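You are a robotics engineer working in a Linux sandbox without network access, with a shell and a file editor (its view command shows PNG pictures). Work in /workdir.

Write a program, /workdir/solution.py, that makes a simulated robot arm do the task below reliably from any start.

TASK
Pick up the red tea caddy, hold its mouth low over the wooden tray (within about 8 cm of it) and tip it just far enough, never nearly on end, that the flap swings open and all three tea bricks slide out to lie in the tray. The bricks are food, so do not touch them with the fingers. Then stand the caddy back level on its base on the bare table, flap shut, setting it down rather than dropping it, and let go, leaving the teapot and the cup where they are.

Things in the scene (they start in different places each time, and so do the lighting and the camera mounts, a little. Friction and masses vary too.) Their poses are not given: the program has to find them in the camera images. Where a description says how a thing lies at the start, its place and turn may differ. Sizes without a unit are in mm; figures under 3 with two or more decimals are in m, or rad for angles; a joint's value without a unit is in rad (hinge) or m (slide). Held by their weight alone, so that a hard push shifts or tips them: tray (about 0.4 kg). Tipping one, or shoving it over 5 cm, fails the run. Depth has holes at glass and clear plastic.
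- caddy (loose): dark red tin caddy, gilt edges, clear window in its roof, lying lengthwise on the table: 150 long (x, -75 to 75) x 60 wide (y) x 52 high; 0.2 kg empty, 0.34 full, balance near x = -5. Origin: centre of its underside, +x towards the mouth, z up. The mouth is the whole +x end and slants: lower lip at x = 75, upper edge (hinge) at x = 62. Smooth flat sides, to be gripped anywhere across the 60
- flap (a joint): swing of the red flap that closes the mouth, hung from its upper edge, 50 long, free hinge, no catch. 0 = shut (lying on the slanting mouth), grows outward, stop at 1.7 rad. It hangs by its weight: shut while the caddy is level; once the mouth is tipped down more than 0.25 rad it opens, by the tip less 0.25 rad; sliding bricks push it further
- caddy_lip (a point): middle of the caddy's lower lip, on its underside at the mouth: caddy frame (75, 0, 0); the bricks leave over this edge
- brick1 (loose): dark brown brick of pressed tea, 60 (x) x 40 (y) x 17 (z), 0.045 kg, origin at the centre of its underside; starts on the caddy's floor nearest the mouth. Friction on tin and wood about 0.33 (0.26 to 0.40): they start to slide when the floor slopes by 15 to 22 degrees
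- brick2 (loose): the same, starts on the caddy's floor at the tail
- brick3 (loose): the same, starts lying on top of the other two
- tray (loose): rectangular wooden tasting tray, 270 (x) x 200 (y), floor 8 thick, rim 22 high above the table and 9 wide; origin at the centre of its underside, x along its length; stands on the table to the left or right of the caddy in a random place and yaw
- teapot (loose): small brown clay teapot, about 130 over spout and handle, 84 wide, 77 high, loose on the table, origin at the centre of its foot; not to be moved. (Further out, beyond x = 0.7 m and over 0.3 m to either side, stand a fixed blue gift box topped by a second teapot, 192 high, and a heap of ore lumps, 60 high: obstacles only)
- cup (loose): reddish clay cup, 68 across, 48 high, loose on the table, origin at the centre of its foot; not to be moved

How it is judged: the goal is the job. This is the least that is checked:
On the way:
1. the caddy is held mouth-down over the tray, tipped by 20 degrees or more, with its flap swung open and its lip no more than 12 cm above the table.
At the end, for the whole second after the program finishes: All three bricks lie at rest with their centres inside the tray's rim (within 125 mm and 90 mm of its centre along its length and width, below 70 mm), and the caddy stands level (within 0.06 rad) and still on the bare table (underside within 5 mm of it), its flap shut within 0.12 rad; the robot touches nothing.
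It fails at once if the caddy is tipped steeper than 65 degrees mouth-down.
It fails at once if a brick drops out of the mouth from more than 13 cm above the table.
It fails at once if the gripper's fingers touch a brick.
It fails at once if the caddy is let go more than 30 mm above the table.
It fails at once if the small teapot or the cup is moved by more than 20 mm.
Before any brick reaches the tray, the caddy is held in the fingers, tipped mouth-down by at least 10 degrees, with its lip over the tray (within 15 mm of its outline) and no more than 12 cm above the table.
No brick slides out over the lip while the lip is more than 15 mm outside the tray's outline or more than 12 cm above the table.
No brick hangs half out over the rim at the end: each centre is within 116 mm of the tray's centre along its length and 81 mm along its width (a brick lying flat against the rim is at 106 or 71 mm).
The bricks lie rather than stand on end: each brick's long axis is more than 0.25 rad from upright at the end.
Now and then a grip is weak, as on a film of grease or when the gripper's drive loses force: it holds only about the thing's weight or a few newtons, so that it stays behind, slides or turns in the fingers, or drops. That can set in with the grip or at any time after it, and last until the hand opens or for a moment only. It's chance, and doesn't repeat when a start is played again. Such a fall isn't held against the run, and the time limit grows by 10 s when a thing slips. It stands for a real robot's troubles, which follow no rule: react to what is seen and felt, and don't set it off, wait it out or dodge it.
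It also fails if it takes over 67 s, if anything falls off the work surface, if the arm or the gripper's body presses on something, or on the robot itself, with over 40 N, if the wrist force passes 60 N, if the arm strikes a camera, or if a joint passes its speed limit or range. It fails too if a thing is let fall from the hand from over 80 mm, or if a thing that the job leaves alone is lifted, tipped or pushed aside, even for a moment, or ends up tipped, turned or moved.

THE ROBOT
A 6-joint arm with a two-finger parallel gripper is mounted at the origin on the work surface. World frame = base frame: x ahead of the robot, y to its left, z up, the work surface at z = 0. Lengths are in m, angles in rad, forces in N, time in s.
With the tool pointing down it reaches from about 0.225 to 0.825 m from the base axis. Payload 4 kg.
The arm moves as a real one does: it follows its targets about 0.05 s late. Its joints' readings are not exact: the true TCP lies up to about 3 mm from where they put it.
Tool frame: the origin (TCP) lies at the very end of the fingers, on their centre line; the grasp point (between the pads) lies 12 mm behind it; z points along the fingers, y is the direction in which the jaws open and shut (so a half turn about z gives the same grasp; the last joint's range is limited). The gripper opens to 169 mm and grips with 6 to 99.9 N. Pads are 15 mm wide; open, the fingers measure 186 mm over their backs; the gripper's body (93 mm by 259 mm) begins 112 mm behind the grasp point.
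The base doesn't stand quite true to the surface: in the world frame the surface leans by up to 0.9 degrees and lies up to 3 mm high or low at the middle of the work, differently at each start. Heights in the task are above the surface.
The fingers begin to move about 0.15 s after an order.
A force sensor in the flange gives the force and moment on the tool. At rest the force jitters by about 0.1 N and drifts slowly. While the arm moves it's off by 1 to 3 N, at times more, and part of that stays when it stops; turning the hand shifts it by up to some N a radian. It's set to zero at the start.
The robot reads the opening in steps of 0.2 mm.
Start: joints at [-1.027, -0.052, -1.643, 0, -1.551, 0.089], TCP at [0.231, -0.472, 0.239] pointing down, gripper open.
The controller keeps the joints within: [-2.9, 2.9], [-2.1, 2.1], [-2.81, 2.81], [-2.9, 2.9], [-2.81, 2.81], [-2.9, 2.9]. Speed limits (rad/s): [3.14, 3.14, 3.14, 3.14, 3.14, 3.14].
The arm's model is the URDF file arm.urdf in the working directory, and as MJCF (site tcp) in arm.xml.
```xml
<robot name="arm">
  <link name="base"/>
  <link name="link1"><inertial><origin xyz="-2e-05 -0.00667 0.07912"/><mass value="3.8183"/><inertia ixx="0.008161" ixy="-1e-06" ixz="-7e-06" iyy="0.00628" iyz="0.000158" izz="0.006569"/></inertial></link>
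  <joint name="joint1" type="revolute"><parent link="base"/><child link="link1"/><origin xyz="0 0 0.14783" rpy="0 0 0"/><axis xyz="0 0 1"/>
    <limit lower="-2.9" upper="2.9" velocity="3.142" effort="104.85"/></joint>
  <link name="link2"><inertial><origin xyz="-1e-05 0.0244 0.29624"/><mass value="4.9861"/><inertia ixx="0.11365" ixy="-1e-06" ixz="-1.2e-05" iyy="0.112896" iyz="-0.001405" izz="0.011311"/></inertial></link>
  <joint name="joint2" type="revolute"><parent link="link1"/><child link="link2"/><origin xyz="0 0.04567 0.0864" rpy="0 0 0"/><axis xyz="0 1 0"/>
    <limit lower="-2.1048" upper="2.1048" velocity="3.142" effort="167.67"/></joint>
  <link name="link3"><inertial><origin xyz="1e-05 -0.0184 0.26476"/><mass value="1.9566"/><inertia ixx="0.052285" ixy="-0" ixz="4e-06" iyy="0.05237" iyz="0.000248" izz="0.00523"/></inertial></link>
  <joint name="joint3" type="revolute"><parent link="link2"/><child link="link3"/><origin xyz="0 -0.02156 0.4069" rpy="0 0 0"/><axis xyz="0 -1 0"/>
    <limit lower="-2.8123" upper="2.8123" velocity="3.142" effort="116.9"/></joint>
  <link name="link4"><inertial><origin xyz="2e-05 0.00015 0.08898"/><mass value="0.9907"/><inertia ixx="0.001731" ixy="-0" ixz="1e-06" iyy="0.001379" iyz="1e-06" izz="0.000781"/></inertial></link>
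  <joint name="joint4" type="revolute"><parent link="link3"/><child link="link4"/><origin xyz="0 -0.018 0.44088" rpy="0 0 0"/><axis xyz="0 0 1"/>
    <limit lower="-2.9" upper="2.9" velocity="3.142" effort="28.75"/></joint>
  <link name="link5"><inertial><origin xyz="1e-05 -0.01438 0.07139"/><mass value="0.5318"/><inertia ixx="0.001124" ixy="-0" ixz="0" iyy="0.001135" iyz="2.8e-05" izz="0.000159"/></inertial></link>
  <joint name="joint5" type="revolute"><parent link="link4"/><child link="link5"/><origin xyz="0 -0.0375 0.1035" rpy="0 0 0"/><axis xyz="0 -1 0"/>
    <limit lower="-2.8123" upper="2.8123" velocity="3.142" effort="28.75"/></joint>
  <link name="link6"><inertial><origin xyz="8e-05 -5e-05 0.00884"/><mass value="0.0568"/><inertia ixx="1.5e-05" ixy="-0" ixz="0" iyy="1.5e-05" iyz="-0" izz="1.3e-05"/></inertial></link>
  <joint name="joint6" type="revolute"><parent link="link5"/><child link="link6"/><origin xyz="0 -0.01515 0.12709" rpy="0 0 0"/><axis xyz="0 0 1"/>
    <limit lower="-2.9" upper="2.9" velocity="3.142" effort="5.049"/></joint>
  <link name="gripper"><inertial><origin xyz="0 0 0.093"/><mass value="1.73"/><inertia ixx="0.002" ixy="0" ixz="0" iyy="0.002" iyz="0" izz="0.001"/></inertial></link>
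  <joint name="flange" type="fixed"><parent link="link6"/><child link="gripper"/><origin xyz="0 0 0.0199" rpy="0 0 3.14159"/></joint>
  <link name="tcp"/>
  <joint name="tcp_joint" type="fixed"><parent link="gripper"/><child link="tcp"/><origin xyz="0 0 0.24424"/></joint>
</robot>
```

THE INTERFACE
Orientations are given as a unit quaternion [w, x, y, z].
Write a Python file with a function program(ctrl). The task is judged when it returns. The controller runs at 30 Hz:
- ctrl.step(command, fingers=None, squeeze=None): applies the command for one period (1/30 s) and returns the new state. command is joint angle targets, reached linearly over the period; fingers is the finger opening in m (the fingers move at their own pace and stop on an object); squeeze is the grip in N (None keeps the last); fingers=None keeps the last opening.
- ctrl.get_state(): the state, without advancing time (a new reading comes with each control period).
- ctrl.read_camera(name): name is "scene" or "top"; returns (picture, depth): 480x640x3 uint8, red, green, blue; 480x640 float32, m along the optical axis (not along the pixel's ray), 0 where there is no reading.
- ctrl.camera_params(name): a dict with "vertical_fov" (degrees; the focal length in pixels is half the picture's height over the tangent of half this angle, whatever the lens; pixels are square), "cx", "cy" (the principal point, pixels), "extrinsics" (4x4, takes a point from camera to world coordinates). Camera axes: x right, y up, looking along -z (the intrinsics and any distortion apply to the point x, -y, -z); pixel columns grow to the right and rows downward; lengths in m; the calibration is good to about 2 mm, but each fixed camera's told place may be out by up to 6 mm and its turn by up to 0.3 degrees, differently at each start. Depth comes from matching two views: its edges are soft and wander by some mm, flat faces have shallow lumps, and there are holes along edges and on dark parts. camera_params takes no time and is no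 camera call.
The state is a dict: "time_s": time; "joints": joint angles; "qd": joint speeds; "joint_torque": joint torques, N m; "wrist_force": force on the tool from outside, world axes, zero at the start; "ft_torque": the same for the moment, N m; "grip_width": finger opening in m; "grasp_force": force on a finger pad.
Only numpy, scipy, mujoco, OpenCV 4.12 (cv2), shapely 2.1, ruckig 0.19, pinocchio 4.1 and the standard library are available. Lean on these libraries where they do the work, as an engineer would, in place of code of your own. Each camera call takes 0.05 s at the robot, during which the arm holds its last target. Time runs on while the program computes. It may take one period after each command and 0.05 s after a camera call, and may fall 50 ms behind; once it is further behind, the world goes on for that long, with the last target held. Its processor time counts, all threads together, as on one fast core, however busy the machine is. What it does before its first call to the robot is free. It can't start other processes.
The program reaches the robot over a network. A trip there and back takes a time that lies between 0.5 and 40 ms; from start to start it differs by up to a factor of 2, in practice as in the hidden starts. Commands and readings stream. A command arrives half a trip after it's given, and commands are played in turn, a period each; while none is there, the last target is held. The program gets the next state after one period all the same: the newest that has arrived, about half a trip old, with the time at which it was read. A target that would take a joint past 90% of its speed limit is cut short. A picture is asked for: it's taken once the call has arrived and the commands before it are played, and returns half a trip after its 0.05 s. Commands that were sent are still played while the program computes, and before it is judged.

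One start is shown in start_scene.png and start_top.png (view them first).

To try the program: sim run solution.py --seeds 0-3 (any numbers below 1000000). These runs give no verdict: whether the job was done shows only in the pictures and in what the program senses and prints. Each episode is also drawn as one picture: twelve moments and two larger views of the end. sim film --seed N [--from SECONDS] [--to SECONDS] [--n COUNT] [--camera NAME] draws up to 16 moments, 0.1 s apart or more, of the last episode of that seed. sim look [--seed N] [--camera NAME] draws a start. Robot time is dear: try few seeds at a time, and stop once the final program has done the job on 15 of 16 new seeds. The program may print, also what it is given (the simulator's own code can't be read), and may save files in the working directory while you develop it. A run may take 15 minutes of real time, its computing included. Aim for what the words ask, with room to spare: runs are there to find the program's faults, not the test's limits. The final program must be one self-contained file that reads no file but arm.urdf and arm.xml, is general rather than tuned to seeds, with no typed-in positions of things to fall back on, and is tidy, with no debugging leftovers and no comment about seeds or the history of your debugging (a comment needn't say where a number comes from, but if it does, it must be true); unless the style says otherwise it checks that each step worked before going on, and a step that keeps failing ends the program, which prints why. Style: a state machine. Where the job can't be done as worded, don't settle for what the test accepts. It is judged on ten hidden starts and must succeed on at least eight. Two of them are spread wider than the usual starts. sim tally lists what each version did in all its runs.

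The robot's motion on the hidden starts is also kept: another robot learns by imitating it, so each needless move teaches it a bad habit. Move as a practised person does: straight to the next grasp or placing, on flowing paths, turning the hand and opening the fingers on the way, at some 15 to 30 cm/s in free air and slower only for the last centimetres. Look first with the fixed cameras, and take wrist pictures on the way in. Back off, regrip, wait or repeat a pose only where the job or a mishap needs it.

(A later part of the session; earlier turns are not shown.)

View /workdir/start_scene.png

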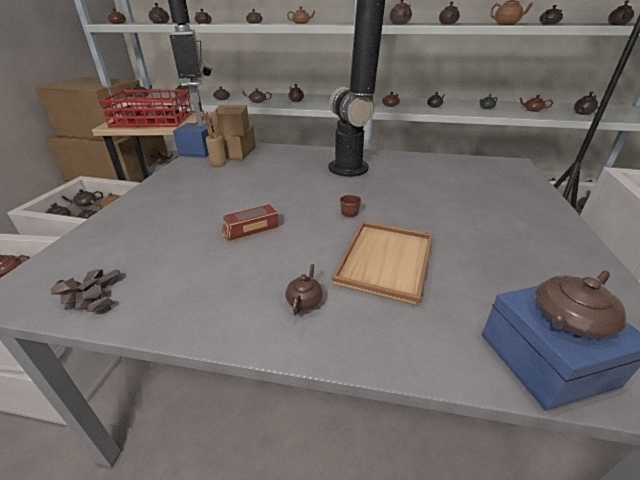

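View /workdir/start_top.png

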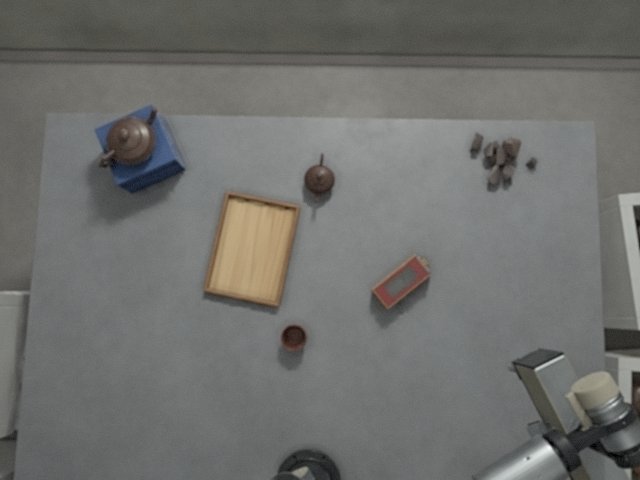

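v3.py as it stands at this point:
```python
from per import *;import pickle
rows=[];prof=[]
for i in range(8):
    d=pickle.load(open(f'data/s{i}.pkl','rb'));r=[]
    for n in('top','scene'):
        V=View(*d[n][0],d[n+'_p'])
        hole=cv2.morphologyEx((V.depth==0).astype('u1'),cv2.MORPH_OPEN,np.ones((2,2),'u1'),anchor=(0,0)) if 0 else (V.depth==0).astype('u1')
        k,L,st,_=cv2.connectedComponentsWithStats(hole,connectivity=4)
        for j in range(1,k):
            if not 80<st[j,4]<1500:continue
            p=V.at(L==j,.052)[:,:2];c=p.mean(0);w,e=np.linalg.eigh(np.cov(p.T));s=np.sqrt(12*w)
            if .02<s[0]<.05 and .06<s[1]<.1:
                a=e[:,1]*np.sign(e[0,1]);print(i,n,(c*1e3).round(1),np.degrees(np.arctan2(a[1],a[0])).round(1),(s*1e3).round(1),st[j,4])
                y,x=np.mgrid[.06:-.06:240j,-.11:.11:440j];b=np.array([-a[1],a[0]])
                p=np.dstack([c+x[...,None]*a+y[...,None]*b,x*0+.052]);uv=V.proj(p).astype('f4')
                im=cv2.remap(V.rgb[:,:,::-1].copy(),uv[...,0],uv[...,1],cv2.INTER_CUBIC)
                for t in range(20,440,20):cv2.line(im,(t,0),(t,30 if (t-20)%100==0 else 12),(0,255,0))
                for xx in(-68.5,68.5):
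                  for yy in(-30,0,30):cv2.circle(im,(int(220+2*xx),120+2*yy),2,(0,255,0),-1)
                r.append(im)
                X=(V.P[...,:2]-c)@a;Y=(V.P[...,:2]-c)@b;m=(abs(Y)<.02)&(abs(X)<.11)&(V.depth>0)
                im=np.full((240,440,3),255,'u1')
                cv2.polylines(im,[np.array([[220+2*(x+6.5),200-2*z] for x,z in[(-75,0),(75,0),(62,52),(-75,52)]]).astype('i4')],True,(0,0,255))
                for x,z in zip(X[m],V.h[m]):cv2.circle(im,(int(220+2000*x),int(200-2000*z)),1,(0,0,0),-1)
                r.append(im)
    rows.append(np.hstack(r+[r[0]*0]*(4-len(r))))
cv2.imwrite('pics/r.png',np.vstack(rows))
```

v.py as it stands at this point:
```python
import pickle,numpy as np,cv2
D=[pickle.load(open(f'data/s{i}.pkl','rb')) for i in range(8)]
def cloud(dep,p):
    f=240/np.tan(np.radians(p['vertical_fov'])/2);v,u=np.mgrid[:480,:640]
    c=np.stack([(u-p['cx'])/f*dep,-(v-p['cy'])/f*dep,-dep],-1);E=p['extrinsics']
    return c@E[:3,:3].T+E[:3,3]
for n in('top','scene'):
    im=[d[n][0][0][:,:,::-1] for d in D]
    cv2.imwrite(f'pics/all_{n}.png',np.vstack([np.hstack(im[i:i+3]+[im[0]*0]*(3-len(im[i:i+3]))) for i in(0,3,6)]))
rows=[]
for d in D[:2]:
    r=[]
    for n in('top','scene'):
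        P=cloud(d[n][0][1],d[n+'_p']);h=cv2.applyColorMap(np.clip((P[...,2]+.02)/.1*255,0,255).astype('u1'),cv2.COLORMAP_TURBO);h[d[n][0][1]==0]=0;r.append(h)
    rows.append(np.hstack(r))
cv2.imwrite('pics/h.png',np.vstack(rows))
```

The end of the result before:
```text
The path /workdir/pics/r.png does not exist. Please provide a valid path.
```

```bash
cd /workdir; sed -i 's/if .02<s\[0\]<.05 and .06<s\[1\]<.1/if .035<s[0]<.04 and .082<s[1]<.09/' v3.py; python v3.py >/dev/null
```

View /workdir/pics/r.png

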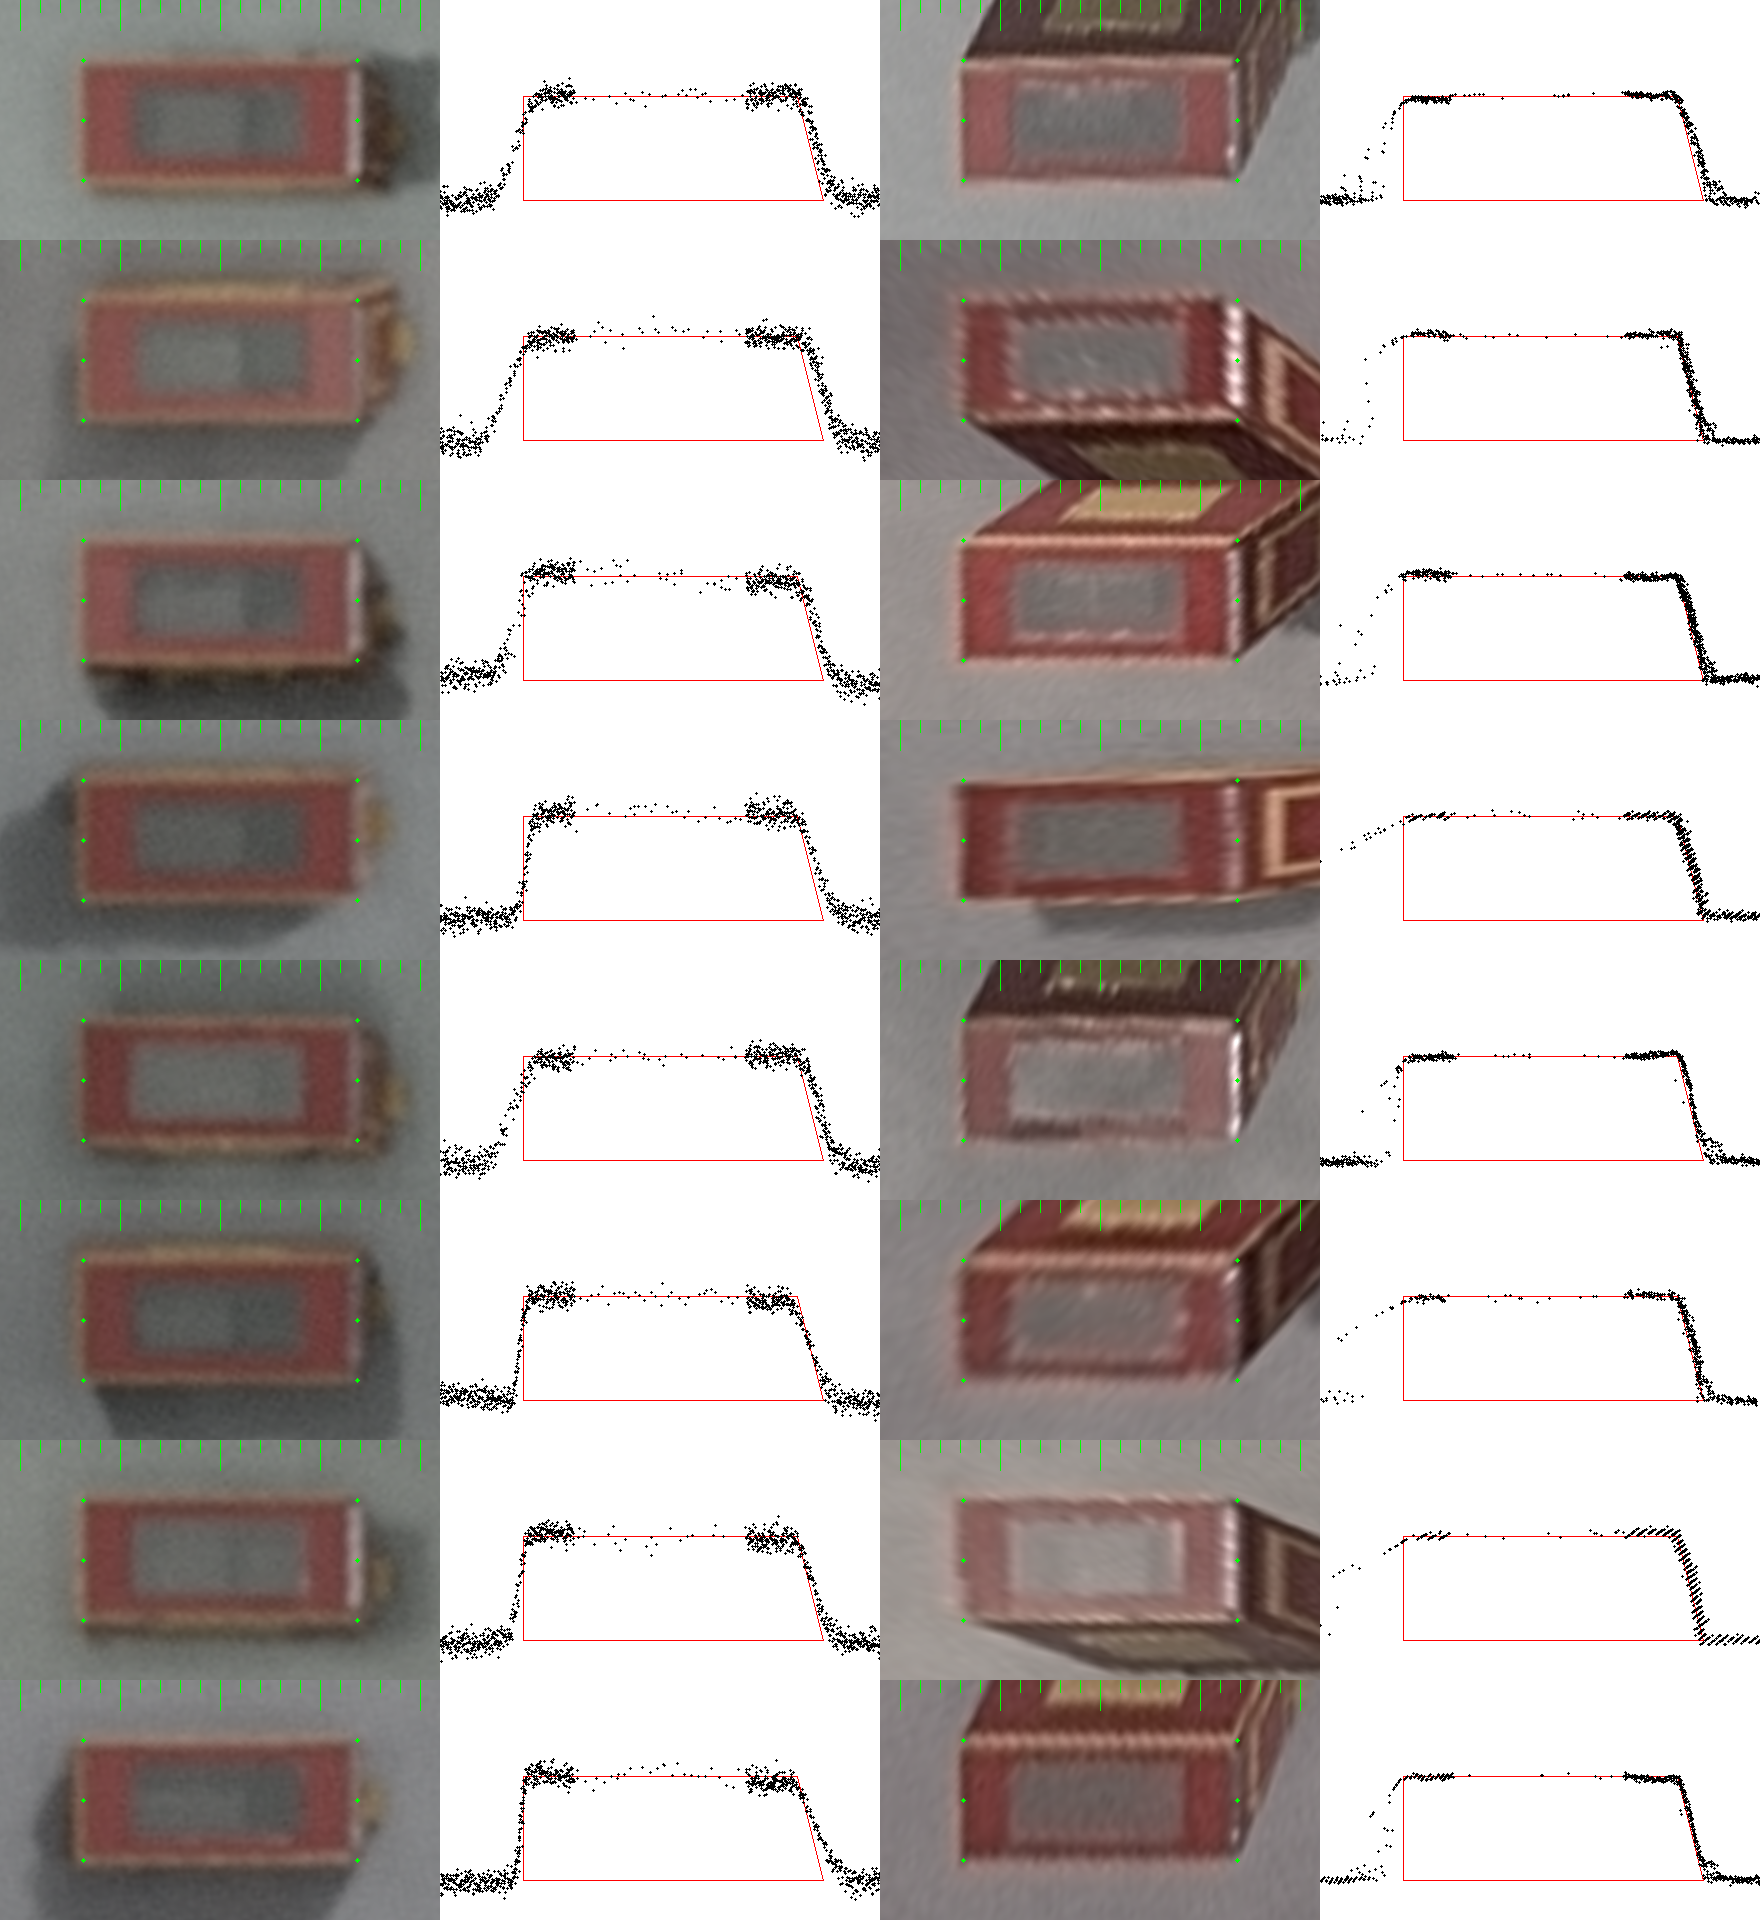

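```bash
cd /workdir; cat > solution.py <<'E'
"""Pour three tea bricks from the caddy into the tray and stand the caddy back on the table.

A state machine: survey -> reach -> grip -> carry -> pour -> set_down -> release -> verify.
A caddy that shifts in the fingers is set down and gripped afresh; one that is lost is
looked for and picked up again.

Everything is planned in the table frame: the world frame, tilted and raised so that the
measured surface is z = 0. A pose is [x, y, z, yaw, pitch, roll], with positive pitch
mouth-down. The hand frame sits at the grasp point, with z pointing back up the fingers.
"""
import itertools
import os
from collections import Counter, namedtuple

import cv2
import numpy as np
import pinocchio as pin
import ruckig
from scipy.optimize import least_squares
from scipy.spatial import cKDTree
from scipy.spatial.transform import Rotation

cv2.setNumThreads(1)
DT = 1 / 30

# The caddy, as half-spaces n.p <= d in its own frame, and its roof window.
CADDY_N = np.array([[-1, 0, 0], [0, 1, 0], [0, -1, 0], [0, 0, -1], [0, 0, 1], [0.970, 0, 0.243]])
CADDY_D = np.array([0.075, 0.030, 0.030, 0.0, 0.052, 0.075])
LIP = np.array([0.075, 0.0, 0.0])
WINDOW = np.array([-0.007, 0.0, 0.052])
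WINDOW_SIZE = np.array([0.086, 0.038])
TRAY_SIZE = np.array([0.270, 0.200])
TRAY_FLOOR, TRAY_RIM, RIM_WIDTH = 0.008, 0.022, 0.009
BRICK_SIZE = np.array([0.060, 0.040, 0.017])

# Boxes (centre, half size) for clearance checks.
CADDY_BOX = ((0, 0, 0.026), (0.080, 0.030, 0.026))
FINGERS_BOX = ((0, 0, 0.050), (0.015, 0.060, 0.062))
BODY_BOX = ((0, 0, 0.212), (0.085, 0.130, 0.100))
MARGIN = 0.035

GRASP_X, GRASP_Z = -0.002, 0.032    # just above the balance point
LEAN = np.radians(15)               # the hand leans tailward, so it is near upright while pouring
OPENING, SQUEEZE = 0.095, 30.0
HOVER = 0.090                       # of the hand above the grasp
CARRY_HEIGHT = 0.055                # of the caddy's underside
SPEED, TURN_RATE = 0.28, 1.3

# Stations of the pour: the lip's place along the tray, its height, and the tip.
POUR_READY = (0.005, 0.045, np.radians(7))
POUR_LOW = (0.005, 0.025, np.radians(14))
POUR_TIPPED = (0.000, 0.025, np.radians(30))
POUR_DRAWN = (-0.095, 0.045, np.radians(35))
POUR_STEEP = (-0.085, 0.065, np.radians(45))


class Abort(Exception):
    """The job cannot go on; the message says why."""


# ---------------------------------------------------------------- geometry

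def wrap(angle):
    return (angle + np.pi) % (2 * np.pi) - np.pi


def matrix(pose):
    T = np.eye(4)
    T[:3, :3] = pin.rpy.rpyToMatrix(float(pose[5]), float(pose[4]), float(pose[3]))
    T[:3, 3] = pose[:3]
    return T


def pose_of(T):
    return np.r_[T[:3, 3], Rotation.from_matrix(T[:3, :3]).as_euler("ZYX")]


def to_parent(T, points):
    return points @ T[:3, :3].T + T[:3, 3]


def to_local(T, points):
    return (points - T[:3, 3]) @ T[:3, :3]


def raised(pose, dz):
    return pose + [0, 0, dz, 0, 0, 0]


def box_distance(T, box, points):
    """Distance from a box fixed in frame T to the nearest of the points."""
    outside = np.maximum(np.abs(to_local(T, points) - box[0]) - box[1], 0)
    return np.sqrt((outside ** 2).sum(1).min(initial=1.0))


def rectangle(xy):
    """Centre, yaw and (length, width) of the rectangle with the points' second moments."""
    variances, axes = np.linalg.eigh(np.cov(xy.T))
    return xy.mean(0), np.arctan2(axes[1, 1], axes[0, 1]), np.sqrt(12 * np.abs(variances[::-1]))


def thinned(rows, count):
    return rows[::len(rows) // count + 1]


def blobs(mask, min_area):
    """Pixel indices of each connected patch of the mask, largest first."""
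    _, labels, stats, _ = cv2.connectedComponentsWithStats(mask.astype(np.uint8), connectivity=4)
    for k in 1 + np.argsort(-stats[1:, cv2.CC_STAT_AREA]):
        left, top, width, height, area = stats[k]
        if area < min_area:
            return
        rows, cols = np.nonzero(labels[top:top + height, left:left + width] == k)
        yield rows + top, cols + left


def morph(mask, operation, size=3):
    return cv2.morphologyEx(mask.astype(np.uint8), operation, np.ones((size, size), np.uint8)) > 0


# ---------------------------------------------------------------- perception

class Camera:
    """A fixed camera and its latest picture."""

    def __init__(self, ctrl, name):
        self.ctrl, self.name = ctrl, name
        params = ctrl.camera_params(name)
        focal = 240 / np.tan(np.radians(params["vertical_fov"]) / 2)
        self.rays = np.full((480, 640, 3), -1, np.float32)
        self.rays[..., 0] = (np.arange(640) - params["cx"]) / focal
        self.rays[..., 1] = (params["cy"] - np.arange(480))[:, None] / focal
        self.eye = np.zeros(3)
        self.shift(np.asarray(params["extrinsics"]))
        self.balance = np.ones(3)

    def shift(self, T):
        self.rays = cv2.transform(self.rays, T[:3, :3])
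        self.eye = to_parent(T, self.eye)

    def snap(self):
        self.rgb, self.depth = self.ctrl.read_camera(self.name)

    def points(self, pixels):
        depth = self.depth[pixels]
        return self.eye + (self.rays[pixels] * depth[..., None])[depth > 0]

    def at_height(self, pixels, z):
        rays = self.rays[pixels]
        return self.eye[:2] + rays[:, :2] * (z - self.eye[2]) / np.minimum(rays[:, 2:], -1e-3)

    def hsv(self):
        """Hue in degrees about red, saturation, and brightness relative to the table's."""
        hue, saturation, value = cv2.split(cv2.cvtColor(
            cv2.transform(self.rgb, np.diag(self.balance)), cv2.COLOR_RGB2HSV_FULL))
        return (hue.view(np.int8) * np.float32(360 / 256), saturation / np.float32(255),
                value / np.float32(100))

    def calibrate(self):
        """Level and white-balance the camera on the table; return the table's plane as seen."""
        grid = np.s_[::5, ::5]
        points, colours = self.points(grid), self.rgb[grid][self.depth[grid] > 0]
        near = (np.abs(points - [0.5, 0, 0]) < [0.35, 0.55, 0.03]).all(1)
        if near.sum() < 300:
            raise Abort(f"the {self.name} camera does not see the table")
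        design = np.c_[points[:, 0] - 0.5, points[:, 1], np.ones(len(points))]
        flat = near
        for tolerance in (0.010, 0.005, 0.004, 0.004):
            plane = np.linalg.lstsq(design[flat], points[flat, 2], rcond=None)[0]
            flat = near & (np.abs(design @ plane - points[:, 2]) < tolerance)
        self.shift(np.linalg.inv(table_frame(plane)))
        self.balance = 100 / colours[flat].mean(0)
        return plane


def table_frame(plane):
    """Frame on the plane given by its slopes in x and y and its height at (0.5, 0)."""
    return matrix([0, 0, plane[2] - 0.5 * plane[0], 0, -plane[0], plane[1]])


def red_mask(camera):
    hue, saturation, _ = camera.hsv()
    return (hue > -20) & (hue < 12) & (saturation > 0.2)


def window_holes(camera, red):
    """Holes in the depth picture that are bordered by red, as the caddy's window is."""
    beside_red = morph(red, cv2.MORPH_DILATE, 9)
    for pixels in blobs(morph(camera.depth == 0, cv2.MORPH_OPEN), 40):
        if beside_red[pixels].mean() > 0.2:
            yield pixels


def level_window(camera):
    """Centre and axis of the window of a caddy that stands on the table, or None."""
    found = []
    for pixels in blobs(morph(camera.depth == 0, cv2.MORPH_OPEN), 60):
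        centre, yaw, size = rectangle(camera.at_height(pixels, WINDOW[2]))
        misfit = np.abs(size - WINDOW_SIZE).max()
        if misfit < 0.012:
            hole = np.zeros(camera.depth.shape, bool)
            hole[pixels] = True
            border = camera.points(np.nonzero(morph(hole, cv2.MORPH_DILATE)))
            if abs(np.median(border[:, 2]) - WINDOW[2]) < 0.010:
                found.append((misfit, centre, yaw))
    return min(found, key=lambda f: f[0])[1:] if found else None


def depth_misfit(camera, caddy, pixels):
    """How badly a caddy on an empty table explains the depth in a block of pixels."""
    rays, seen = camera.rays[pixels], camera.depth[pixels]
    slope = rays @ (caddy[:3, :3] @ CADDY_N.T)
    crossing = (CADDY_D - CADDY_N @ to_local(caddy, camera.eye)) / (slope + 1e-12)
    enter = np.where(slope < 0, crossing, 0).max(-1)
    leave = np.where(slope > 0, crossing, np.inf).min(-1)
    expected = np.where(enter < leave, enter, -camera.eye[2] / rays[..., 2])
    error = cv2.GaussianBlur(expected, (0, 0), 1.3) - seen
    return np.minimum(np.abs(error[seen > 0]), 0.015).sum()


def find_standing_caddy(cameras):
    """Frame of the caddy at the start. Shifts the cameras so that they agree on it."""
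    sightings = [(c, *window) for c in cameras if (window := level_window(c))]
    if not sightings:
        return None
    centre = np.mean([s[1] for s in sightings], axis=0)
    axis = np.angle(sum(np.exp(2j * s[2]) for s in sightings)) / 2
    for camera, seen, _ in sightings:
        camera.shift(matrix([*(centre - seen), 0, 0, 0, 0]))
    options = [matrix([*centre, 0, yaw, 0, 0]) @ matrix([-WINDOW[0], 0, 0, 0, 0, 0])
               for yaw in (axis, axis + np.pi)]
    misfits = np.zeros(2)
    for camera in cameras:
        rays = camera.rays[::4, ::4]
        aim = rays @ (np.r_[centre, 0.026] - camera.eye) / np.linalg.norm(rays, axis=-1)
        row, col = 4 * np.array(np.unravel_index(aim.argmax(), aim.shape))
        block = np.s_[max(row - 45, 0):row + 45, max(col - 55, 0):col + 55]
        misfits += [depth_misfit(camera, option, block) for option in options]
    return options[misfits.argmin()]


def find_tray(camera):
    """Frame of the tray, or None unless its whole outline is seen."""
    hue, saturation, value = camera.hsv()
    wood = morph((hue > 14) & (hue < 50) & (saturation > 0.25) & (value > 0.5), cv2.MORPH_CLOSE)
    for pixels in blobs(morph(wood, cv2.MORPH_OPEN), 2000):
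        outline = camera.at_height(pixels, TRAY_RIM).astype(np.float32)
        centre, size, degrees = cv2.minAreaRect(outline)
        if np.abs(np.sort(size)[::-1] - TRAY_SIZE).max() < 0.018:
            return matrix([*centre, 0, np.radians(degrees + 90 * (size[0] < size[1])), 0, 0])
    return None


def find_obstacles(camera, caddy, tray):
    """Points on whatever stands on the table, other than the caddy, the tray and the arm."""
    height = np.where(camera.depth > 0, camera.eye[2] + camera.rays[..., 2] * camera.depth, 0)
    arm = morph(height > 0.23, cv2.MORPH_DILATE, 15)
    points = camera.points(np.nonzero(morph((height > 0.014) & ~arm, cv2.MORPH_OPEN)))
    on_caddy = (np.abs(to_local(caddy, points)[:, :2]) < [0.095, 0.048]).all(1)
    on_tray = (np.abs(to_local(tray, points)) < [*(TRAY_SIZE / 2 + 0.012), 0.04]).all(1)
    in_range = (np.abs(points[:, :2] - [0.5, 0]) < [0.5, 0.68]).all(1)
    points = points[in_range & ~on_caddy & ~on_tray]
    cells = np.round(points / 0.012) @ [1e6, 1e3, 1]
    return points[np.unique(cells, return_index=True)[1]]


def caddy_clues(cameras, near, radius, obstacles):
    """Red surface points near a place, and the sight lines (eye, ray) through the window."""
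    surface, lines = [], [np.empty((0, 6))]
    for camera in cameras:
        red = red_mask(camera)
        step = cv2.morphologyEx(camera.depth, cv2.MORPH_GRADIENT, np.ones((3, 3), np.uint8))
        points = camera.points(np.nonzero(morph(red, cv2.MORPH_OPEN) & (step < 0.018)))
        points = points[(np.linalg.norm(points - near, axis=1) < radius) & (points[:, 2] > 0.012)]
        points = points[obstacles.query(points, distance_upper_bound=0.03)[0] > 0.025]
        surface.append(thinned(points, 250))
        for pixels in window_holes(camera, red):
            rays = thinned(camera.rays[pixels], 300)
            middle = rays.mean(0) / np.linalg.norm(rays.mean(0))
            if np.linalg.norm(np.cross(near - camera.eye, middle)) < 0.6 * radius:
                lines.append(np.c_[np.tile(camera.eye, (len(rays), 1)), rays])
                break
    return np.vstack(surface), np.vstack(lines)


def fit_caddy(guess, surface, lines):
    """Refine the caddy's frame; return it and the share of the clues that it explains."""
    def errors(change):
        T = guess @ matrix(change)
        off_surface = (to_local(T, surface) @ CADDY_N.T - CADDY_D).max(1)
        eyes, rays = to_local(T, lines[:, :3]) - WINDOW, lines[:, 3:] @ T[:3, :3]
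        on_roof = eyes[:, :2] - rays[:, :2] * eyes[:, 2:] / np.minimum(rays[:, 2:], -0.05)
        off_window = np.maximum(np.abs(on_roof) - (WINDOW_SIZE / 2 - 0.001), 0)
        return np.r_[off_surface, 2 * np.linalg.norm(off_window, axis=1), 0.05 * change[:3]]

    change = np.zeros(6)
    for loss, scale in (("soft_l1", 0.005), ("cauchy", 0.003)):
        fit = least_squares(errors, change, loss=loss, f_scale=scale, ftol=2e-3, max_nfev=15,
                            x_scale=[0.01] * 3 + [0.15] * 3)
        change = fit.x
    return guess @ matrix(change), np.mean(np.abs(fit.fun) < 0.004)


def bricks_in_tray(camera, tray):
    return 3.0


# ---------------------------------------------------------------- motion

# One stroke of a path. It starts `overlap` s before the one before it ends, which rounds the
# corner, and swings out by `bow` (x, y, z) at its middle.
Leg = namedtuple("Leg", "pose speed turn_rate overlap bow",
                 defaults=(SPEED, TURN_RATE, 0.0, (0, 0, 0)))


def progress(rate):
    """Jerk-limited progress from 0 to 1 at up to `rate` per second, one value a period."""
    request, profile = ruckig.InputParameter(1), ruckig.Trajectory(1)
    request.current_position, request.target_position = [0.0], [1.0]
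    request.max_velocity, request.max_acceleration = [rate], [3 * rate]
    request.max_jerk = [18 * rate]
    ruckig.Ruckig(1).calculate(request, profile)
    times = np.linspace(0, profile.duration, int(profile.duration / DT) + 2)[1:]
    return np.array([profile.at_time(t)[0][0] for t in times])


def stroke(change, bow, share):
    return np.outer(share, change) + np.outer(4 * share * (1 - share), np.r_[bow, 0, 0, 0])


def path_through(start, legs):
    """Hand poses, one a period, along the overlapping legs."""
    path = start[None]
    for leg in legs:
        change = leg.pose - path[-1]
        length = np.hypot(np.linalg.norm(change[:3]), 2.5 * np.linalg.norm(leg.bow))
        seconds = max(length / leg.speed, np.linalg.norm(change[3:]) / leg.turn_rate, 1e-3)
        offsets = stroke(change, leg.bow, progress(1 / seconds))
        shared = min(round(leg.overlap / DT), len(path) - 1, len(offsets))
        path = np.vstack([path, np.tile(path[-1], (len(offsets) - shared, 1))])
        path[-len(offsets):] += offsets
    return path


class Arm:
    """Moves the hand frame along paths in the table frame."""

    def __init__(self, ctrl):
        beside = os.path.join(os.path.dirname(globals().get("__file__", "")), "arm.urdf")
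        self.model = pin.buildModelFromUrdf(beside if os.path.exists(beside) else "arm.urdf")
        self.data, self.tcp = self.model.createData(), self.model.getFrameId("tcp")
        self.ctrl, self.state = ctrl, ctrl.get_state()
        self.joints = np.array(self.state["joints"])
        self.table = np.eye(4)
        self.face(0.0)

    def face(self, facing):
        """Choose which way the hand's x points with the wrist centred: 0 outward, pi inward."""
        self.facing = facing
        self.tool = matrix([0, 0, -0.012, facing, 0, np.pi])
        pin.framesForwardKinematics(self.model, self.data, self.joints)
        tcp = self.data.oMf[self.tcp].homogeneous
        self.pose = self.unwound(np.linalg.inv(self.table) @ tcp @ np.linalg.inv(self.tool))

    def unwound(self, hand):
        """The pose of a hand frame, its yaw taken on the turn that the last joint can make."""
        pose = pose_of(hand)
        centred = np.arctan2(pose[1], pose[0]) + self.facing
        pose[3] = centred + wrap(pose[3] - centred)
        return pose

    def solve(self, pose):
        """Joint angles for a hand pose, or None if it is out of comfortable reach."""
        goal, joints = pin.SE3(self.table @ matrix(pose) @ self.tool), self.joints.copy()
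        swing = np.arctan2(pose[1], pose[0]) - np.arctan2(self.pose[1], self.pose[0])
        joints[[0, 5]] += swing, swing - (pose[3] - self.pose[3])
        for _ in range(40):
            pin.framesForwardKinematics(self.model, self.data, joints)
            error = pin.log6(self.data.oMf[self.tcp].actInv(goal)).vector
            if np.abs(error).max() < 1e-5:
                inside = (np.abs(joints) < self.model.upperPositionLimit - 0.05).all()
                return joints if inside and joints[2] < -0.3 else None
            J = pin.computeFrameJacobian(self.model, self.data, joints, self.tcp)
            step = np.linalg.solve(J.T @ J + 1e-5 * np.eye(6), J.T @ error)
            joints += step * min(1, 0.3 / np.abs(step).max())
        return None

    def step(self, pose=None, fingers=None):
        if pose is not None:
            joints = self.solve(pose)
            if joints is None:
                raise Abort("the path leaves the arm's reach")
            self.joints, self.pose = joints, pose
        self.state = self.ctrl.step(self.joints, fingers=fingers, squeeze=SQUEEZE)

    def move(self, legs, fingers=None, stop=lambda: False):
        """Follow the legs. Brake and return False as soon as `stop` says so."""
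        for pose in path_through(self.pose, legs)[1:]:
            advance = pose - self.pose
            self.step(pose, fingers)
            if stop():
                periods = int(np.linalg.norm(advance[:3]) / 0.002)
                for share in np.linspace(1, 0, periods + 2)[1:-1]:
                    self.step(self.pose + share * advance)
                return False
        return True

    def work_fingers(self, opening, done, seconds=2.0):
        """Order an opening and hold still until `done` says so; False if it never does."""
        for _ in range(round(seconds / DT)):
            self.step(fingers=opening)
            if done():
                return True
        return False


# ---------------------------------------------------------------- the job

class Job:
    """The state machine. Each state is a method that returns the next one, or None at the end."""

    MAX_VISITS = 4

    def __init__(self, ctrl):
        self.arm = Arm(ctrl)
        self.cameras = self.top, self.scene = Camera(ctrl, "top"), Camera(ctrl, "scene")
        self.caddy = self.tray = self.obstacles = None
        self.in_hand = None         # the caddy's frame in the hand frame
        self.poured = False

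    def run(self):
        visits, state = Counter(), self.survey
        while state:
            visits[state] += 1
            if visits[state] > self.MAX_VISITS:
                raise Abort(f"no success after {self.MAX_VISITS} tries at '{state.__name__}'")
            state = state()

    def report(self, message):
        print(f"{self.arm.state['time_s']:5.1f} s: {message}")

    # ---- sensing

    def between_fingers(self):
        return abs(self.arm.state["grip_width"] - 0.060) < 0.006

    def held_firmly(self):
        return self.between_fingers() and self.arm.state["grasp_force"] > 0.5 * SQUEEZE

    def bumped(self):
        return np.linalg.norm(self.arm.state["wrist_force"]) > 18

    def mishap(self):
        return not self.held_firmly() or self.bumped()

    def held_caddy(self):
        return matrix(self.arm.pose) @ self.in_hand

    def track(self, cameras, guess):
        """The caddy's frame near a guess, from the latest pictures, or None."""
        middle = to_parent(guess, np.array(CADDY_BOX[0]))
        surface, lines = caddy_clues(cameras, middle, 0.12, self.obstacles)
        if len(surface) < 40:
            return None
        caddy, explained = fit_caddy(guess, surface, lines)
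        return caddy if explained > 0.6 else None

    def search(self):
        """The caddy's frame, however it lies, somewhere about its last known place, or None."""
        surface, lines = caddy_clues(self.cameras, self.caddy[:3, 3], 0.3, self.obstacles)
        if len(surface) < 60:
            return None
        surface = surface[np.linalg.norm(surface - np.median(surface, axis=0), axis=1) < 0.15]
        centre, yaw, _ = rectangle(surface[:, :2])
        height = max(np.median(surface[:, 2]) - 0.022, 0.026)
        fits = [fit_caddy(matrix([*centre, height, yaw + turn, 0, roll])
                          @ matrix([0, 0, -0.026, 0, 0, 0]), surface, lines)
                for turn in (0, np.pi) for roll in (0,)]
        caddy, explained = max(fits, key=lambda fit: fit[1])
        return caddy if explained > 0.7 else None

    def has_shifted(self):
        """Look at the held caddy, note how it sits in the fingers, and tell if it has slipped."""
        self.scene.snap()
        seen = self.track([self.scene], self.held_caddy())
        if seen is None:
            return False
        hand = matrix(self.arm.pose)
        x, _, z, _, pitch, _ = pose_of(np.linalg.inv(hand) @ seen @ np.linalg.inv(self.in_hand))
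        if np.hypot(x, z) < 0.007 and abs(pitch) < np.radians(6):
            return False
        self.in_hand = matrix([x, 0, z, 0, pitch, 0]) @ self.in_hand
        self.report(f"the caddy slid {1000 * np.hypot(x, z):.0f} mm and turned "
                    f"{np.degrees(pitch):.0f} degrees in the fingers")
        return True

    # ---- planning

    def hand_for(self, caddy):
        return self.arm.unwound(caddy @ np.linalg.inv(self.in_hand))

    def crowding(self, poses, holding=True):
        """By how much the hand and its load come nearer to an obstacle than MARGIN."""
        points, gaps = self.obstacles.data, [MARGIN]
        for pose in poses:
            hand = matrix(pose)
            near = points[np.abs(points[:, :2] - pose[:2]).max(1) < 0.24]
            gaps += [box_distance(hand, box, near) for box in (FINGERS_BOX, BODY_BOX)]
            if holding:
                gaps.append(box_distance(hand @ self.in_hand, CADDY_BOX, near))
        return MARGIN - min(gaps)

    def choose(self, options, what, holding=True):
        """Of (choice, hand poses) in order of preference, the first clear one or the clearest."""
        best, least = None, MARGIN - 0.008
        for choice, poses in options:
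            crowding = self.crowding(poses, holding)
            if crowding < least and all(self.arm.solve(p) is not None for p in poses):
                best, least = choice, crowding - 0.003
                if least <= 0:
                    break
        if best is None:
            raise Abort(f"there is no clear and reachable {what}")
        return best

    def travel(self, start, goal, overlap, holding=True):
        """A leg through free air, bowed round or over whatever is in the way."""
        heading = np.arctan2(goal[1] - start[1], goal[0] - start[0])
        bows = [(-side * np.sin(heading), side * np.cos(heading), up)
                for up in (0, 0.07, 0.14) for side in (0, 0.03, -0.03, 0.06, -0.06, 0.1, -0.1)]
        shares = np.linspace(0.1, 0.9, 9)
        bow = self.choose(((bow, start + stroke(goal - start, bow, shares)) for bow in bows),
                          "path", holding)
        return Leg(goal, overlap=overlap, bow=bow)

    def plan_grasp(self):
        pitch = pose_of(self.caddy)[4]
        grasps = (self.arm.unwound(self.caddy @ matrix([GRASP_X + dx, 0, GRASP_Z, 0, -lean, 0]))
                  for dx in (0, -0.015, 0.015, -0.03) for lean in (LEAN, 0, 2 * LEAN, -LEAN)
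                  if abs(pitch - lean) < 0.6)
        return self.choose(((g, [g, raised(g, HOVER)]) for g in grasps), "grasp", holding=False)

    def pour_pose(self, line, station):
        along, height, tip = station
        return self.hand_for(line @ matrix([along, 0, height, 0, tip, 0]) @ matrix([*-LIP, 0, 0, 0]))

    def plan_pour(self):
        """A frame in the tray along whose x to pour: lengthwise, by choice facing the camera."""
        ends = (0, np.pi) if to_local(self.tray, self.scene.eye)[0] > 0 else (np.pi, 0)
        lines = (self.tray @ matrix([0, side, 0, end + skew, 0, 0])
                 for end in ends for side in (0, 0.02, -0.02) for skew in (0, 0.3, -0.3))
        stations = POUR_READY, POUR_TIPPED, POUR_DRAWN, POUR_STEEP
        return self.choose(((line, [self.pour_pose(line, s) for s in stations]) for line in lines),
                           "way to pour")

    def plan_stand(self):
        """The hand pose that stands the caddy on the nearest roomy patch of bare table."""
        x, y, _, yaw, _, _ = pose_of(self.held_caddy())
        grid = np.mgrid[-1:1:15j, -1:1:11j, 0:1].reshape(3, -1).T
        tray = to_parent(self.tray, grid * [*TRAY_SIZE / 2, 0])

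        def stands():
            for distance in np.arange(0, 0.5, 0.03):
                for bearing in np.linspace(0, 2 * np.pi, 1 + int(distance / 0.008), endpoint=False):
                    spot = np.array([x + distance * np.cos(bearing), y + distance * np.sin(bearing)])
                    caddy = matrix([*spot, 0, yaw, 0, 0])
                    if (0.33 < spot[0] < 0.72 and abs(spot[1]) < 0.42
                            and box_distance(caddy, CADDY_BOX, tray) > 0.045
                            and box_distance(caddy, CADDY_BOX, self.obstacles.data) > 0.055):
                        hand = self.hand_for(caddy)
                        yield hand, [hand, raised(hand, HOVER)]
        return self.choose(stands(), "place for the caddy")

    # ---- states

    def survey(self):
        self.cameras = self.top, self.scene = [Camera(self.arm.ctrl, n) for n in ("top", "scene")]
        planes = []
        for camera in self.cameras:
            camera.snap()
            planes.append(camera.calibrate())
        # The cameras' heights are less certain than the table's, so theirs counts only in part.
        self.arm.table = table_frame(np.mean(planes, axis=0) * [1, 1, 0.35])
        self.caddy, self.tray = find_standing_caddy(self.cameras), find_tray(self.top)
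        if self.caddy is None or self.tray is None:
            self.report(f"cannot see the {'caddy' if self.caddy is None else 'tray'}")
            return self.survey
        self.obstacles = cKDTree(find_obstacles(self.top, self.caddy, self.tray))
        x, y, _, yaw, _, _ = pose_of(self.caddy)
        self.arm.face(np.pi if abs(wrap(yaw - np.arctan2(y, x))) > 2.5 else 0.0)
        return self.reach

    def reach(self):
        grasp = self.plan_grasp()
        self.in_hand = np.linalg.inv(matrix(grasp)) @ self.caddy
        legs = [self.travel(self.arm.pose, raised(grasp, HOVER), 0, holding=False),
                Leg(grasp, speed=0.15, overlap=0.5)]
        if self.arm.move(legs, OPENING, stop=self.bumped):
            return self.grip
        self.report("the hand met something on its way to the caddy")
        return self.recover

    def grip(self):
        if self.arm.work_fingers(0.0, self.held_firmly):
            return self.set_down if self.poured else self.carry
        self.report("no firm grip on the caddy")
        return self.recover

    def carry(self):
        self.line = self.plan_pour()
        ready = self.pour_pose(self.line, POUR_READY)
        lifted = raised(self.arm.pose, CARRY_HEIGHT)
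        lifted[4:] = self.hand_for(matrix([*self.caddy[:3, 3], lifted[3], 0, 0]))[4:]
        legs = [Leg(lifted, speed=0.18), self.travel(lifted, ready, 0.4)]
        if not self.arm.move(legs, stop=self.mishap):
            return self.rescue
        return self.set_down if self.has_shifted() else self.pour

    def pour(self):
        low, tipped, drawn, steep = (self.pour_pose(self.line, station) for station in
                                     (POUR_LOW, POUR_TIPPED, POUR_DRAWN, POUR_STEEP))
        lay_out = [Leg(low, 0.06, 0.3), Leg(tipped, 0.06, 0.3, 0.45), Leg(drawn, 0.07, 0.3, 0.5)]
        for legs in (lay_out, [Leg(steep, 0.06, 0.3)]):
            if not self.arm.move(legs, stop=self.mishap):
                return self.rescue
            shifted = self.has_shifted()
            self.poured = bricks_in_tray(self.scene, self.tray) > 2.5
            if self.poured or shifted:
                break
            self.report("not all the bricks are out")
        return self.set_down

    def set_down(self):
        arm, stand = self.arm, self.plan_stand()
        above = raised(stand, CARRY_HEIGHT)
        legs = [self.travel(arm.pose, above, 0)._replace(turn_rate=0.8),
                Leg(raised(stand, 0.010), speed=0.12, overlap=0.4),
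                Leg(raised(stand, -0.010), speed=0.02, overlap=0.35)]
        lift = []

        def landed():
            lift.append(arm.state["wrist_force"][2])
            return arm.pose[2] < stand[2] + 0.03 and lift[-1] - np.median(lift[-15:]) > 4

        arm.move(legs, stop=lambda: landed() or self.bumped() or not self.between_fingers())
        return self.release

    def release(self):
        arm = self.arm
        self.caddy = self.held_caddy()
        if not arm.work_fingers(OPENING, lambda: arm.state["grip_width"] > 0.072):
            raise Abort("the fingers do not open")
        arm.move([Leg(raised(arm.pose, HOVER), speed=0.2)])
        return self.verify

    def verify(self):
        for camera in self.cameras:
            camera.snap()
        print(pose_of(self.caddy).round(4), pose_of(self.track(self.cameras, self.caddy)).round(4))

    def rescue(self):
        for _ in range(30):
            self.arm.step()
        return self.recover

    def recover(self):
        for camera in self.cameras:
            camera.snap()
        raise Abort("mishap")


def program(ctrl):
    try:
        Job(ctrl).run()
    except Abort as reason:
        print(f"Stopped: {reason}")
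E
cat > off.py <<'E'
import pickle,time,numpy as np,solution as S,sys
np.set_printoptions(precision=3,suppress=True,linewidth=160)
class C:
    def __init__(s,d):s.d=d;s.st=dict(d['s']);s.Q=[]
    def get_state(s):return s.st
    def camera_params(s,n):return s.d[n+'_p']
    def read_camera(s,n):return s.d[n][0]
    def step(s,q,fingers=None,squeeze=None):
        s.Q.append(q);s.st['time_s']+=1/30
        if fingers is not None:s.st['grip_width']=max(fingers,.06);s.st['grasp_force']=30*(fingers<.06)
        return s.st
if __name__=='__main__':
  dm=S.depth_misfit
  def f(*a):r=dm(*a);M.append(r);return r
  S.depth_misfit=f
  for i in range(8):
    M=[];c=C(pickle.load(open(f'data/s{i}.pkl','rb')));j=S.Job(c);t=time.process_time();j.survey();t=time.process_time()-t
    print(i,round(t,3),S.pose_of(j.caddy),S.pose_of(j.tray),j.obstacles.n,np.array(M),j.arm.pose)
    t=time.process_time();r=j.track([j.scene],j.caddy@S.matrix([.005,0,.01,0,.3,0]));print('  ',time.process_time()-t,r is not None and S.pose_of(np.linalg.inv(j.caddy)@r),S.pose_of(np.linalg.inv(j.caddy)@j.search()))
    j.has_shifted=lambda:False
    for s in(j.reach,j.grip,j.carry,j.pour,j.set_down):s()
    Q=np.array(c.Q);print('  ',c.st['time_s'],abs(np.diff(Q,axis=0)).max(0)*30,j.arm.pose)
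E
python off.py
```

```text
0 0.035 [ 0.617  0.181  0.    -1.255  0.     0.   ] [ 0.506 -0.127  0.     0.158  0.     0.   ] 1266 [28.847 31.71  21.666 24.442] [ 0.232 -0.467  0.251 -1.114 -0.006  0.001]
   0.010418677999999959 [ 0.    -0.    -0.    -0.    -0.014  0.011] [ 0.    -0.    -0.     0.    -0.007 -0.006]
   12.633299999999966 [1.007 0.702 0.77  0.693 0.662 1.957] [ 0.338 -0.332  0.022  0.158 -0.262  0.   ]
1 0.034 [ 0.589 -0.297  0.     1.211  0.     0.   ] [0.585 0.281 0.    3.08  0.    0.   ] 1250 [29.726 31.273 24.202 26.423] [ 0.228 -0.47   0.248 -1.118 -0.004  0.012]
   0.00952779799999992 [-0.002  0.001  0.001  0.012  0.004  0.022] [-0.002  0.001 -0.     0.012 -0.004  0.002]
   12.508366666666634 [0.67  0.694 0.785 0.427 0.823 1.374] [ 0.51   0.098  0.022 -0.061 -0.262  0.   ]
2 0.031 [ 0.645  0.224  0.    -0.815  0.     0.   ] [ 0.552 -0.214  0.     2.825  0.     0.   ] 1298 [30.384 32.417 19.725 24.473] [ 0.233 -0.466  0.255 -1.114 -0.003 -0.007]
   0.009430357000000056 [-0.001 -0.001 -0.    -0.008  0.012 -0.   ] [-0.001 -0.001 -0.    -0.011  0.022 -0.003]
   13.066633333333298 [0.735 0.701 0.676 0.392 0.769 1.031] [ 0.341 -0.335  0.022 -0.317 -0.262  0.   ]
3 0.028 [ 0.595 -0.17   0.     0.266  0.     0.   ] [0.607 0.305 0.    2.912 0.    0.   ] 1317 [30.86  34.392 24.118 26.729] [ 0.237 -0.471  0.254 -1.113  0.007 -0.012]
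   0.00989003799999999 [-0.002  0.001  0.     0.003  0.004  0.028] [-0.002  0.     0.     0.017  0.008  0.007]
   12.041699999999969 [0.87  0.721 0.853 0.839 0.722 1.195] [ 0.342  0.387  0.022 -0.23  -0.262  0.   ]
4 0.027 [ 0.605  0.205  0.    -1.258  0.     0.   ] [ 0.519 -0.137  0.     2.91   0.     0.   ] 1261 [30.877 33.372 20.113 23.452] [ 0.228 -0.472  0.243 -1.118 -0.     0.014]
   0.009629757999999988 [-0.001 -0.001 -0.    -0.002 -0.006  0.013] [-0.    -0.001 -0.001 -0.003 -0.013 -0.012]
   12.6750333333333 [0.748 0.657 0.72  0.343 0.732 1.614] [ 0.352 -0.28   0.022 -0.231 -0.262  0.   ]
5 0.026 [ 0.484 -0.294  0.    -0.351  0.     0.   ] [0.611 0.26  0.    2.817 0.    0.   ] 1338 [30.236 31.687 26.88  28.259] [ 0.231 -0.466  0.254 -1.114 -0.008 -0.001]
   0.009883308000000035 [-0.002 -0.001 -0.    -0.018 -0.008 -0.021] [-0.001  0.    -0.001 -0.017  0.006  0.009]
   11.908366666666636 [0.859 0.605 0.699 0.833 0.691 1.156] [ 0.376  0.395  0.022 -0.324 -0.262 -0.   ]
6 0.032 [0.482 0.312 0.    0.182 0.    0.   ] [ 0.668 -0.159  0.     3.022  0.     0.   ] 1303 [29.539 31.744 23.973 27.692] [ 0.228 -0.47   0.244 -1.117  0.003  0.01 ]
   0.009943847000000172 [-0.001  0.     0.001  0.007 -0.01   0.013] [-0.001 -0.     0.001  0.008  0.001  0.007]
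   13.233299999999964 [0.842 1.089 1.139 0.216 0.873 0.458] [ 0.4   -0.186  0.022 -0.12  -0.262  0.   ]
7 0.03 [ 0.598 -0.154  0.    -0.841  0.     0.   ] [0.595 0.273 0.    0.229 0.    0.   ] 1281 [29.987 32.773 29.712 31.665] [ 0.234 -0.467  0.257 -1.113 -0.003 -0.01 ]
   0.01110349799999999 [-0.001 -0.002 -0.001 -0.006  0.006 -0.008] [-0.001 -0.002 -0.001 -0.007  0.017 -0.026]
   11.84999999999997 [0.582 1.309 1.181 0.419 0.799 0.618] [ 0.33   0.191  0.022  0.229 -0.262  0.   ]
```

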